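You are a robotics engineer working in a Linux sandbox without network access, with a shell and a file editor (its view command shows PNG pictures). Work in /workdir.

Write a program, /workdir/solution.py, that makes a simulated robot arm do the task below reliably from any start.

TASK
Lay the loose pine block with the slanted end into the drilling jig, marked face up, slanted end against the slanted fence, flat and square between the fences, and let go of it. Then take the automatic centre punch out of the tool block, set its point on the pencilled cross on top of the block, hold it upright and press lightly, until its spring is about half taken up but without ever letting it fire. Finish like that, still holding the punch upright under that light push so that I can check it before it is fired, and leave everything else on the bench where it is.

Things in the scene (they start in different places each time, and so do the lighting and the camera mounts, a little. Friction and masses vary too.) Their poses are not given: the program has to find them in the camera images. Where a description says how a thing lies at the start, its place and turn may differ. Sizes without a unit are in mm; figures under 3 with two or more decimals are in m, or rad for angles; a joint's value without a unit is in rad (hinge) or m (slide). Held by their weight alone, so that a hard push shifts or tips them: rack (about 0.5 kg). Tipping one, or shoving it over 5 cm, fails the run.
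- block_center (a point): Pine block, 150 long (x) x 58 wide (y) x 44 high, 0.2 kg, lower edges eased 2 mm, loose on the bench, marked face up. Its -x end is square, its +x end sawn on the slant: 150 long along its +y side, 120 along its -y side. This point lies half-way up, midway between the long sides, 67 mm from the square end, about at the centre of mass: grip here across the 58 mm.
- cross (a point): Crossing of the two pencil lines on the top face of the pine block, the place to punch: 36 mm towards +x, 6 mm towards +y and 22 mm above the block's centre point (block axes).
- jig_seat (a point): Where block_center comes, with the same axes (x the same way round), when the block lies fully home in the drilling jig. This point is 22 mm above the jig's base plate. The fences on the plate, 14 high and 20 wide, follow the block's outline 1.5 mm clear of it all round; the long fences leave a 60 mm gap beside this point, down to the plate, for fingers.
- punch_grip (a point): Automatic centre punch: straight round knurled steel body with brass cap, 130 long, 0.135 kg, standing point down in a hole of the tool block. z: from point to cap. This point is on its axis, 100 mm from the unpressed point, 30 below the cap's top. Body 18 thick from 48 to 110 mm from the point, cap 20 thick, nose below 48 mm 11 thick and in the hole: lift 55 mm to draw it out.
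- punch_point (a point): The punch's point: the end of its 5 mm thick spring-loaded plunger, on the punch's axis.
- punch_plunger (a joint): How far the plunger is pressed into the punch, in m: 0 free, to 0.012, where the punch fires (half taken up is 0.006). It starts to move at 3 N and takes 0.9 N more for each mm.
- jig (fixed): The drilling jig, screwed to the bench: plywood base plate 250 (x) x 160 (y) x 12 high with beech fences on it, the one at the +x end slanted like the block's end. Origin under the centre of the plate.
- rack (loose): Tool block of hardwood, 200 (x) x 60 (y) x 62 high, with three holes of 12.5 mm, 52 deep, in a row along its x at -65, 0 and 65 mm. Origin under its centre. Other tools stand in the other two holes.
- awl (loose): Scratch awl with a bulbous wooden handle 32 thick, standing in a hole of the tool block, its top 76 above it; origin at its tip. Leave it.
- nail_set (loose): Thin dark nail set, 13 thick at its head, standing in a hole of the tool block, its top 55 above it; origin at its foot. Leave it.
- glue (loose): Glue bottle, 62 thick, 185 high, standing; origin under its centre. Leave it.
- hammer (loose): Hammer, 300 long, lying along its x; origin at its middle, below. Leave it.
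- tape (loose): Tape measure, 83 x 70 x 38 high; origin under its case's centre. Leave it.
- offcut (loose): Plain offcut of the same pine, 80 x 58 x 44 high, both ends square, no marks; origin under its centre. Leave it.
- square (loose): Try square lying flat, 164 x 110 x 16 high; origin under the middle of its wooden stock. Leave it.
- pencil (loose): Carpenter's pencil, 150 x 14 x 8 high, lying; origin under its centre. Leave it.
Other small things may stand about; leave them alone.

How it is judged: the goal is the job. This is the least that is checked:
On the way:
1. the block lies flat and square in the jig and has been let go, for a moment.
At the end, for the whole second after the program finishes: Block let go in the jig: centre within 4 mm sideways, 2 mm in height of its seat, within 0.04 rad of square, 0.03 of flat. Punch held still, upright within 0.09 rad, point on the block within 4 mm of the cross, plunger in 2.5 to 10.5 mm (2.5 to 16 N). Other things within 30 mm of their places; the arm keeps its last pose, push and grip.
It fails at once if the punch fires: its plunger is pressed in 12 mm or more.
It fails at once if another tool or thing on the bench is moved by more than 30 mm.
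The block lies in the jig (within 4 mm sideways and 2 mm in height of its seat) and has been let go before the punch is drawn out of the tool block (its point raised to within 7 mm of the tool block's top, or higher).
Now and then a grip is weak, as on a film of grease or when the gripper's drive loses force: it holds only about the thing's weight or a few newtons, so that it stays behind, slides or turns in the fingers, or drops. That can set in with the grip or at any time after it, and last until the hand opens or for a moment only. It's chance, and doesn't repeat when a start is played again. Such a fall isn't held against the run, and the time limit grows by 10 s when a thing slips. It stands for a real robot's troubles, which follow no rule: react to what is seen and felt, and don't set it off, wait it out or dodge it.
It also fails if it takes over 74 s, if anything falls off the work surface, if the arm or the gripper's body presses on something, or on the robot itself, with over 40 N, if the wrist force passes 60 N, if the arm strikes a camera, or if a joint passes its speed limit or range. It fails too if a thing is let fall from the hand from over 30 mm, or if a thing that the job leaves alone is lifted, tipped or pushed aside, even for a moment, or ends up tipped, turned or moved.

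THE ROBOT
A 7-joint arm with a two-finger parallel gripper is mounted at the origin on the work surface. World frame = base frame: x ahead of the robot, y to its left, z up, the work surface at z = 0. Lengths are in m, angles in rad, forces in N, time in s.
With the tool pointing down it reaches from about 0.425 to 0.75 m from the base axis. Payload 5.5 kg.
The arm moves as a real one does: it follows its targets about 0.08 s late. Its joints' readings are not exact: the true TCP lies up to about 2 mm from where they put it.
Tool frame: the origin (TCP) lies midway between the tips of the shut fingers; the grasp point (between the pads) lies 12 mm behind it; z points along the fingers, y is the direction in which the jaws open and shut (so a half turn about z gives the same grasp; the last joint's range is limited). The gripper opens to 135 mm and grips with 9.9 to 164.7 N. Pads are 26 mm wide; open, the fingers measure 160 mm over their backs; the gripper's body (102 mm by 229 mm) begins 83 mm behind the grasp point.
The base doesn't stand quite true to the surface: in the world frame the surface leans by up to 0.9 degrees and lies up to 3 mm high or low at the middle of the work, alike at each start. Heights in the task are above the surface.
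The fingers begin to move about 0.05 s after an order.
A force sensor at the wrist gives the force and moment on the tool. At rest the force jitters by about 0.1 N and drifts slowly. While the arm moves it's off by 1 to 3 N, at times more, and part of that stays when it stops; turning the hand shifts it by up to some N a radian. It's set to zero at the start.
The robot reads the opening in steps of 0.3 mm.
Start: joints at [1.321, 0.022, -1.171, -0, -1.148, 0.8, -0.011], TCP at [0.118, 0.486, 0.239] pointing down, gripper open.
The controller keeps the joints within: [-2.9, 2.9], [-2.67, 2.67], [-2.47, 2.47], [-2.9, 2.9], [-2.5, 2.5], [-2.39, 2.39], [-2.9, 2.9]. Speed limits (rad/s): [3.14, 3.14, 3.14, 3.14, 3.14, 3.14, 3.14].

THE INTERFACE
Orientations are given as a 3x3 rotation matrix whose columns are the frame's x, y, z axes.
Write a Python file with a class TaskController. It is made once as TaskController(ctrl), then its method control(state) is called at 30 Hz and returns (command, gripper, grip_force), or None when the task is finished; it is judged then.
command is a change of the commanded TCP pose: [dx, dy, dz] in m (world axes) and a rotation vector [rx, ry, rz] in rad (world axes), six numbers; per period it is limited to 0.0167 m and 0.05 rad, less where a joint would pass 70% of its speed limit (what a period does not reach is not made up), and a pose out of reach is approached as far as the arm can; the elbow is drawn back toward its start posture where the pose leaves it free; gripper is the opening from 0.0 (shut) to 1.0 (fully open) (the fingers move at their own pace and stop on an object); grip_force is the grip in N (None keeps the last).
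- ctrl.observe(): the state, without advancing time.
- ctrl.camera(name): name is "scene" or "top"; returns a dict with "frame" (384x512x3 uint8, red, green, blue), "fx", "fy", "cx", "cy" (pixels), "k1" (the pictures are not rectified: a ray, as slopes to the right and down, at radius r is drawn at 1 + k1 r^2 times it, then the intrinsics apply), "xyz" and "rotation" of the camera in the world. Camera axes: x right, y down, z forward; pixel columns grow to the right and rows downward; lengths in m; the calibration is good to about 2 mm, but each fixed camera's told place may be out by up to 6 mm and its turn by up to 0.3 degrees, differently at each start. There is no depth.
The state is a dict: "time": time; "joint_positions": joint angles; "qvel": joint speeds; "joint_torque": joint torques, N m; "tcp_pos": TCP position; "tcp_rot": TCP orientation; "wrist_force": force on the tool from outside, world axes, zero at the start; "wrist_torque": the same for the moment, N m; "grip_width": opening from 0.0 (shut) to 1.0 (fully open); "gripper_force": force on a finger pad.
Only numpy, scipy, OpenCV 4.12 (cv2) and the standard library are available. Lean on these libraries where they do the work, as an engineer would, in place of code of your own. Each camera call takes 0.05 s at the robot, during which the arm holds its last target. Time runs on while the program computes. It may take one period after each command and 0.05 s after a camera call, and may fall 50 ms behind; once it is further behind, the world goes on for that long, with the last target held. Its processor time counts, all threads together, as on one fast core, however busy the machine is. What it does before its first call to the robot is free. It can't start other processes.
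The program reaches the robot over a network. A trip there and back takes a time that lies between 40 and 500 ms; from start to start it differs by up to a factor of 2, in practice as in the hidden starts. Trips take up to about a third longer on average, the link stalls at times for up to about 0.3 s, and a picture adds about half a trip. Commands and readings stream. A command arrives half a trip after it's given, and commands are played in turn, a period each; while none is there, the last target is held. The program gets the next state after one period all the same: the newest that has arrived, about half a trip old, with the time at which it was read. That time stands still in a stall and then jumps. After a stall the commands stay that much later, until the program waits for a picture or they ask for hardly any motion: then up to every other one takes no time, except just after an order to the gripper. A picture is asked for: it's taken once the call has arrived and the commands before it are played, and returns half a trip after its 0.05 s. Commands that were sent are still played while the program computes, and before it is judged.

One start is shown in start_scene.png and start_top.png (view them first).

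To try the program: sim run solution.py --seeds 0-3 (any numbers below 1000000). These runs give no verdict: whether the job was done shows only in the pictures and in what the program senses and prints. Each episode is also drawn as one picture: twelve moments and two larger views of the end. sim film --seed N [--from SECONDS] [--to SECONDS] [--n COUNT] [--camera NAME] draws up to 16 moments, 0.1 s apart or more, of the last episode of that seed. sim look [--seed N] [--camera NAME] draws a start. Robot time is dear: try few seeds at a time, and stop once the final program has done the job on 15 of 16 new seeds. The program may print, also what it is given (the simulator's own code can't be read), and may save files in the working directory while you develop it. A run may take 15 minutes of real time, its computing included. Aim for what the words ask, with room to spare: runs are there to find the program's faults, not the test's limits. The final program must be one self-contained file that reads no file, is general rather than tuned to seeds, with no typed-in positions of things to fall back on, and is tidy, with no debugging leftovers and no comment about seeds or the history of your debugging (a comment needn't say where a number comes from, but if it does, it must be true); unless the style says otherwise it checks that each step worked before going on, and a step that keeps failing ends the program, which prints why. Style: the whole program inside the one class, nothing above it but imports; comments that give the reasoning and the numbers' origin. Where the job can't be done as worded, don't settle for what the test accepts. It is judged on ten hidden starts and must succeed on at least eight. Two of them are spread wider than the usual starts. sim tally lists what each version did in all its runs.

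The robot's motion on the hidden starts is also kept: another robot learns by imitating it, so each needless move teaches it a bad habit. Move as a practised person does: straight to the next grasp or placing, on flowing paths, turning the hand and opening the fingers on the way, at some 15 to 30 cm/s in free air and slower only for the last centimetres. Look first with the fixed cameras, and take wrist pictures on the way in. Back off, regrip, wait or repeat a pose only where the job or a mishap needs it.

```bash
cd /workdir; ls -la; sim --help; nproc; python3 -c "import cv2,scipy,numpy;print(cv2.__version__,scipy.__version__,numpy.__version__)"
```

View /workdir/start_scene.png

View /workdir/start_top.png

```text
total 544
drwxr-xr-x  3 agent agent   4096 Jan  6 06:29 .
drwxr-xr-x 23 root  root    4096 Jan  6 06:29 ..
drwxr-xr-x  2 agent agent   4096 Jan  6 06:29 pics
-rw-r--r--  1 agent agent 279524 Jan  1  1970 start_scene.png
-rw-r--r--  1 agent agent 260590 Jan  1  1970 start_top.png
usage: sim [-h] {run,look,film,tally} ...

positional arguments:
  {run,look,film,tally}

options:
  -h, --help            show this help message and exit
4
4.12.0 1.16.1 2.3.5
```

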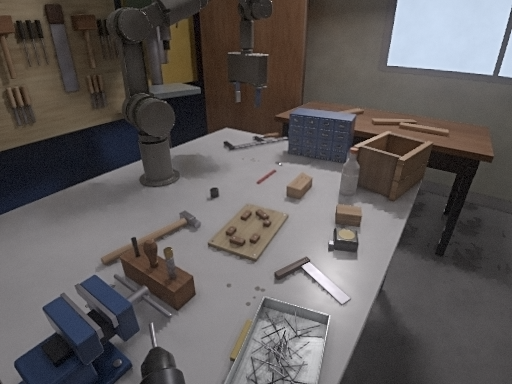

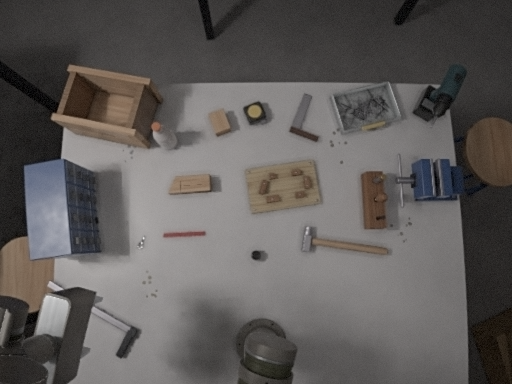

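```bash
cd /workdir; for c in run look film tally; do sim $c --help; done; ls pics; python3 -c "
import cv2
for n in ['scene','top']:
    im=cv2.imread(f'start_{n}.png'); print(im.shape)
    c = im[140:320,90:400] if n=='scene' else im[90:280,140:450]
    cv2.imwrite(f'/tmp/{n}.png',cv2.resize(c,None,fx=5,fy=5,interpolation=cv2.INTER_CUBIC))
"
```

View /tmp/scene.png

View /tmp/top.png

```text
usage: sim run [-h] [--seeds SEEDS] [--film] program

positional arguments:
  program

options:
  -h, --help     show this help message and exit
  --seeds SEEDS
  --film
usage: sim look [-h] [--seed SEED] [--camera CAMERA]

options:
  -h, --help       show this help message and exit
  --seed SEED
  --camera CAMERA
usage: sim film [-h] [--seed SEED] [--from START] [--to STOP] [--n N]
                [--camera CAMERA]

options:
  -h, --help       show this help message and exit
  --seed SEED
  --from START
  --to STOP
  --n N
  --camera CAMERA
usage: sim tally [-h] [program]

positional arguments:
  program

options:
  -h, --help  show this help message and exit
(384, 512, 3)
(384, 512, 3)
```

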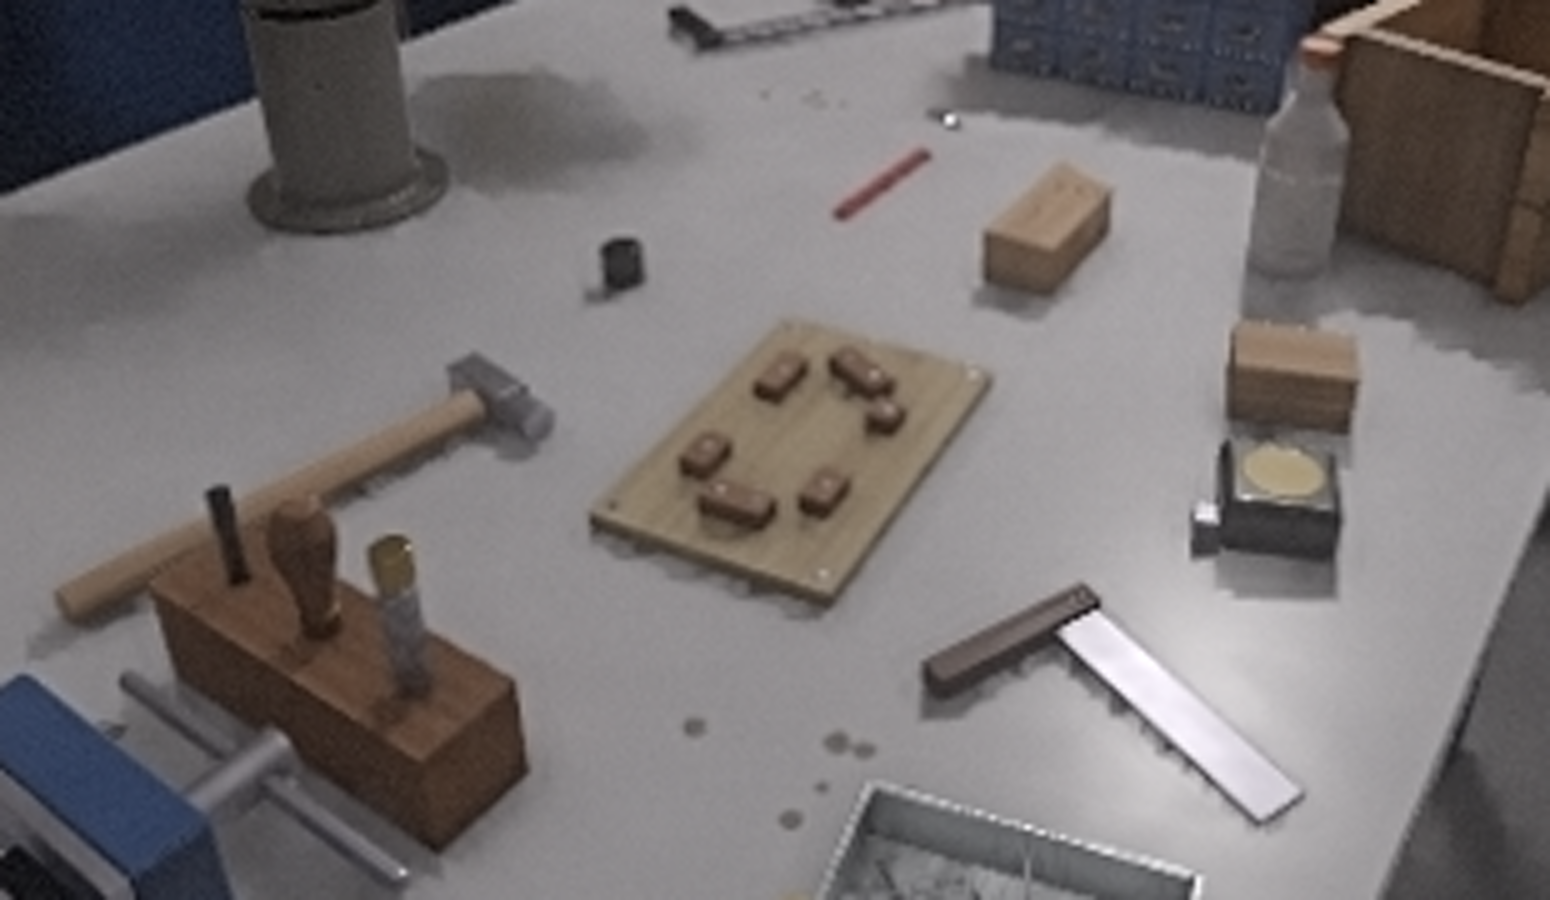

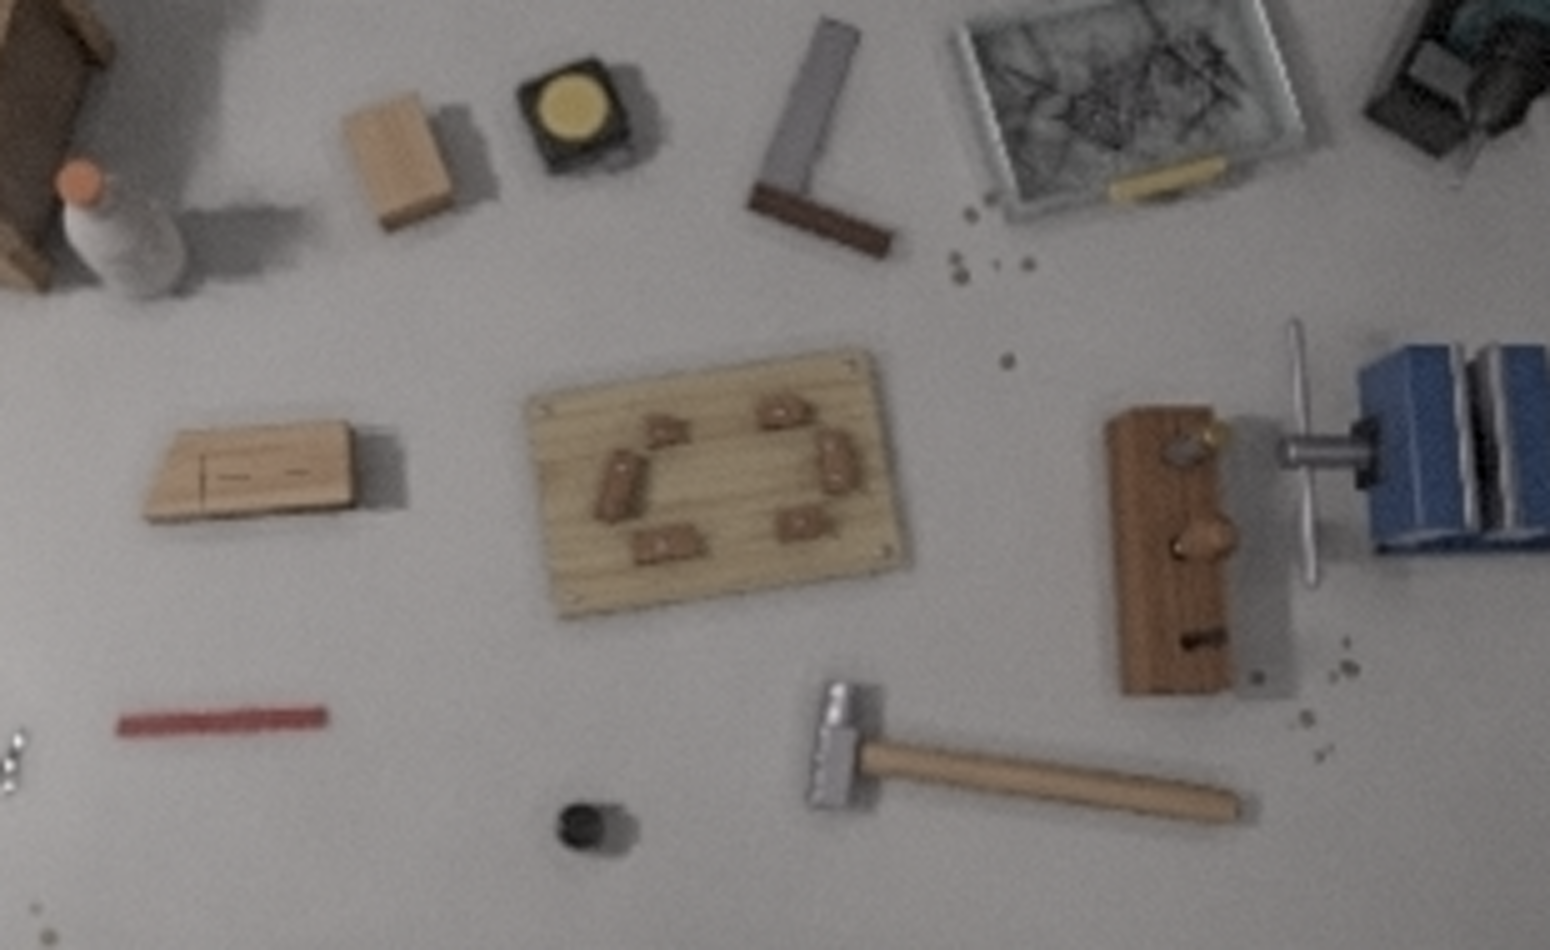

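```bash
cd /workdir; time sim look --seed 1 --camera top; sim look --seed 2; ls -la pics
```

```text
picture: /workdir/pics/look_1.png
picture: /workdir/pics/look_2.png
total 540
drwxr-xr-x 2 agent agent   4096 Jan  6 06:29 .
drwxr-xr-x 3 agent agent   4096 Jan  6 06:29 ..
-rw-r--r-- 1 agent agent 255573 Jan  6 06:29 look_1.png
-rw-r--r-- 1 agent agent 284750 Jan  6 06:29 look_2.png

real	0m2.191s
user	0m0.028s
sys	0m0.004s
```

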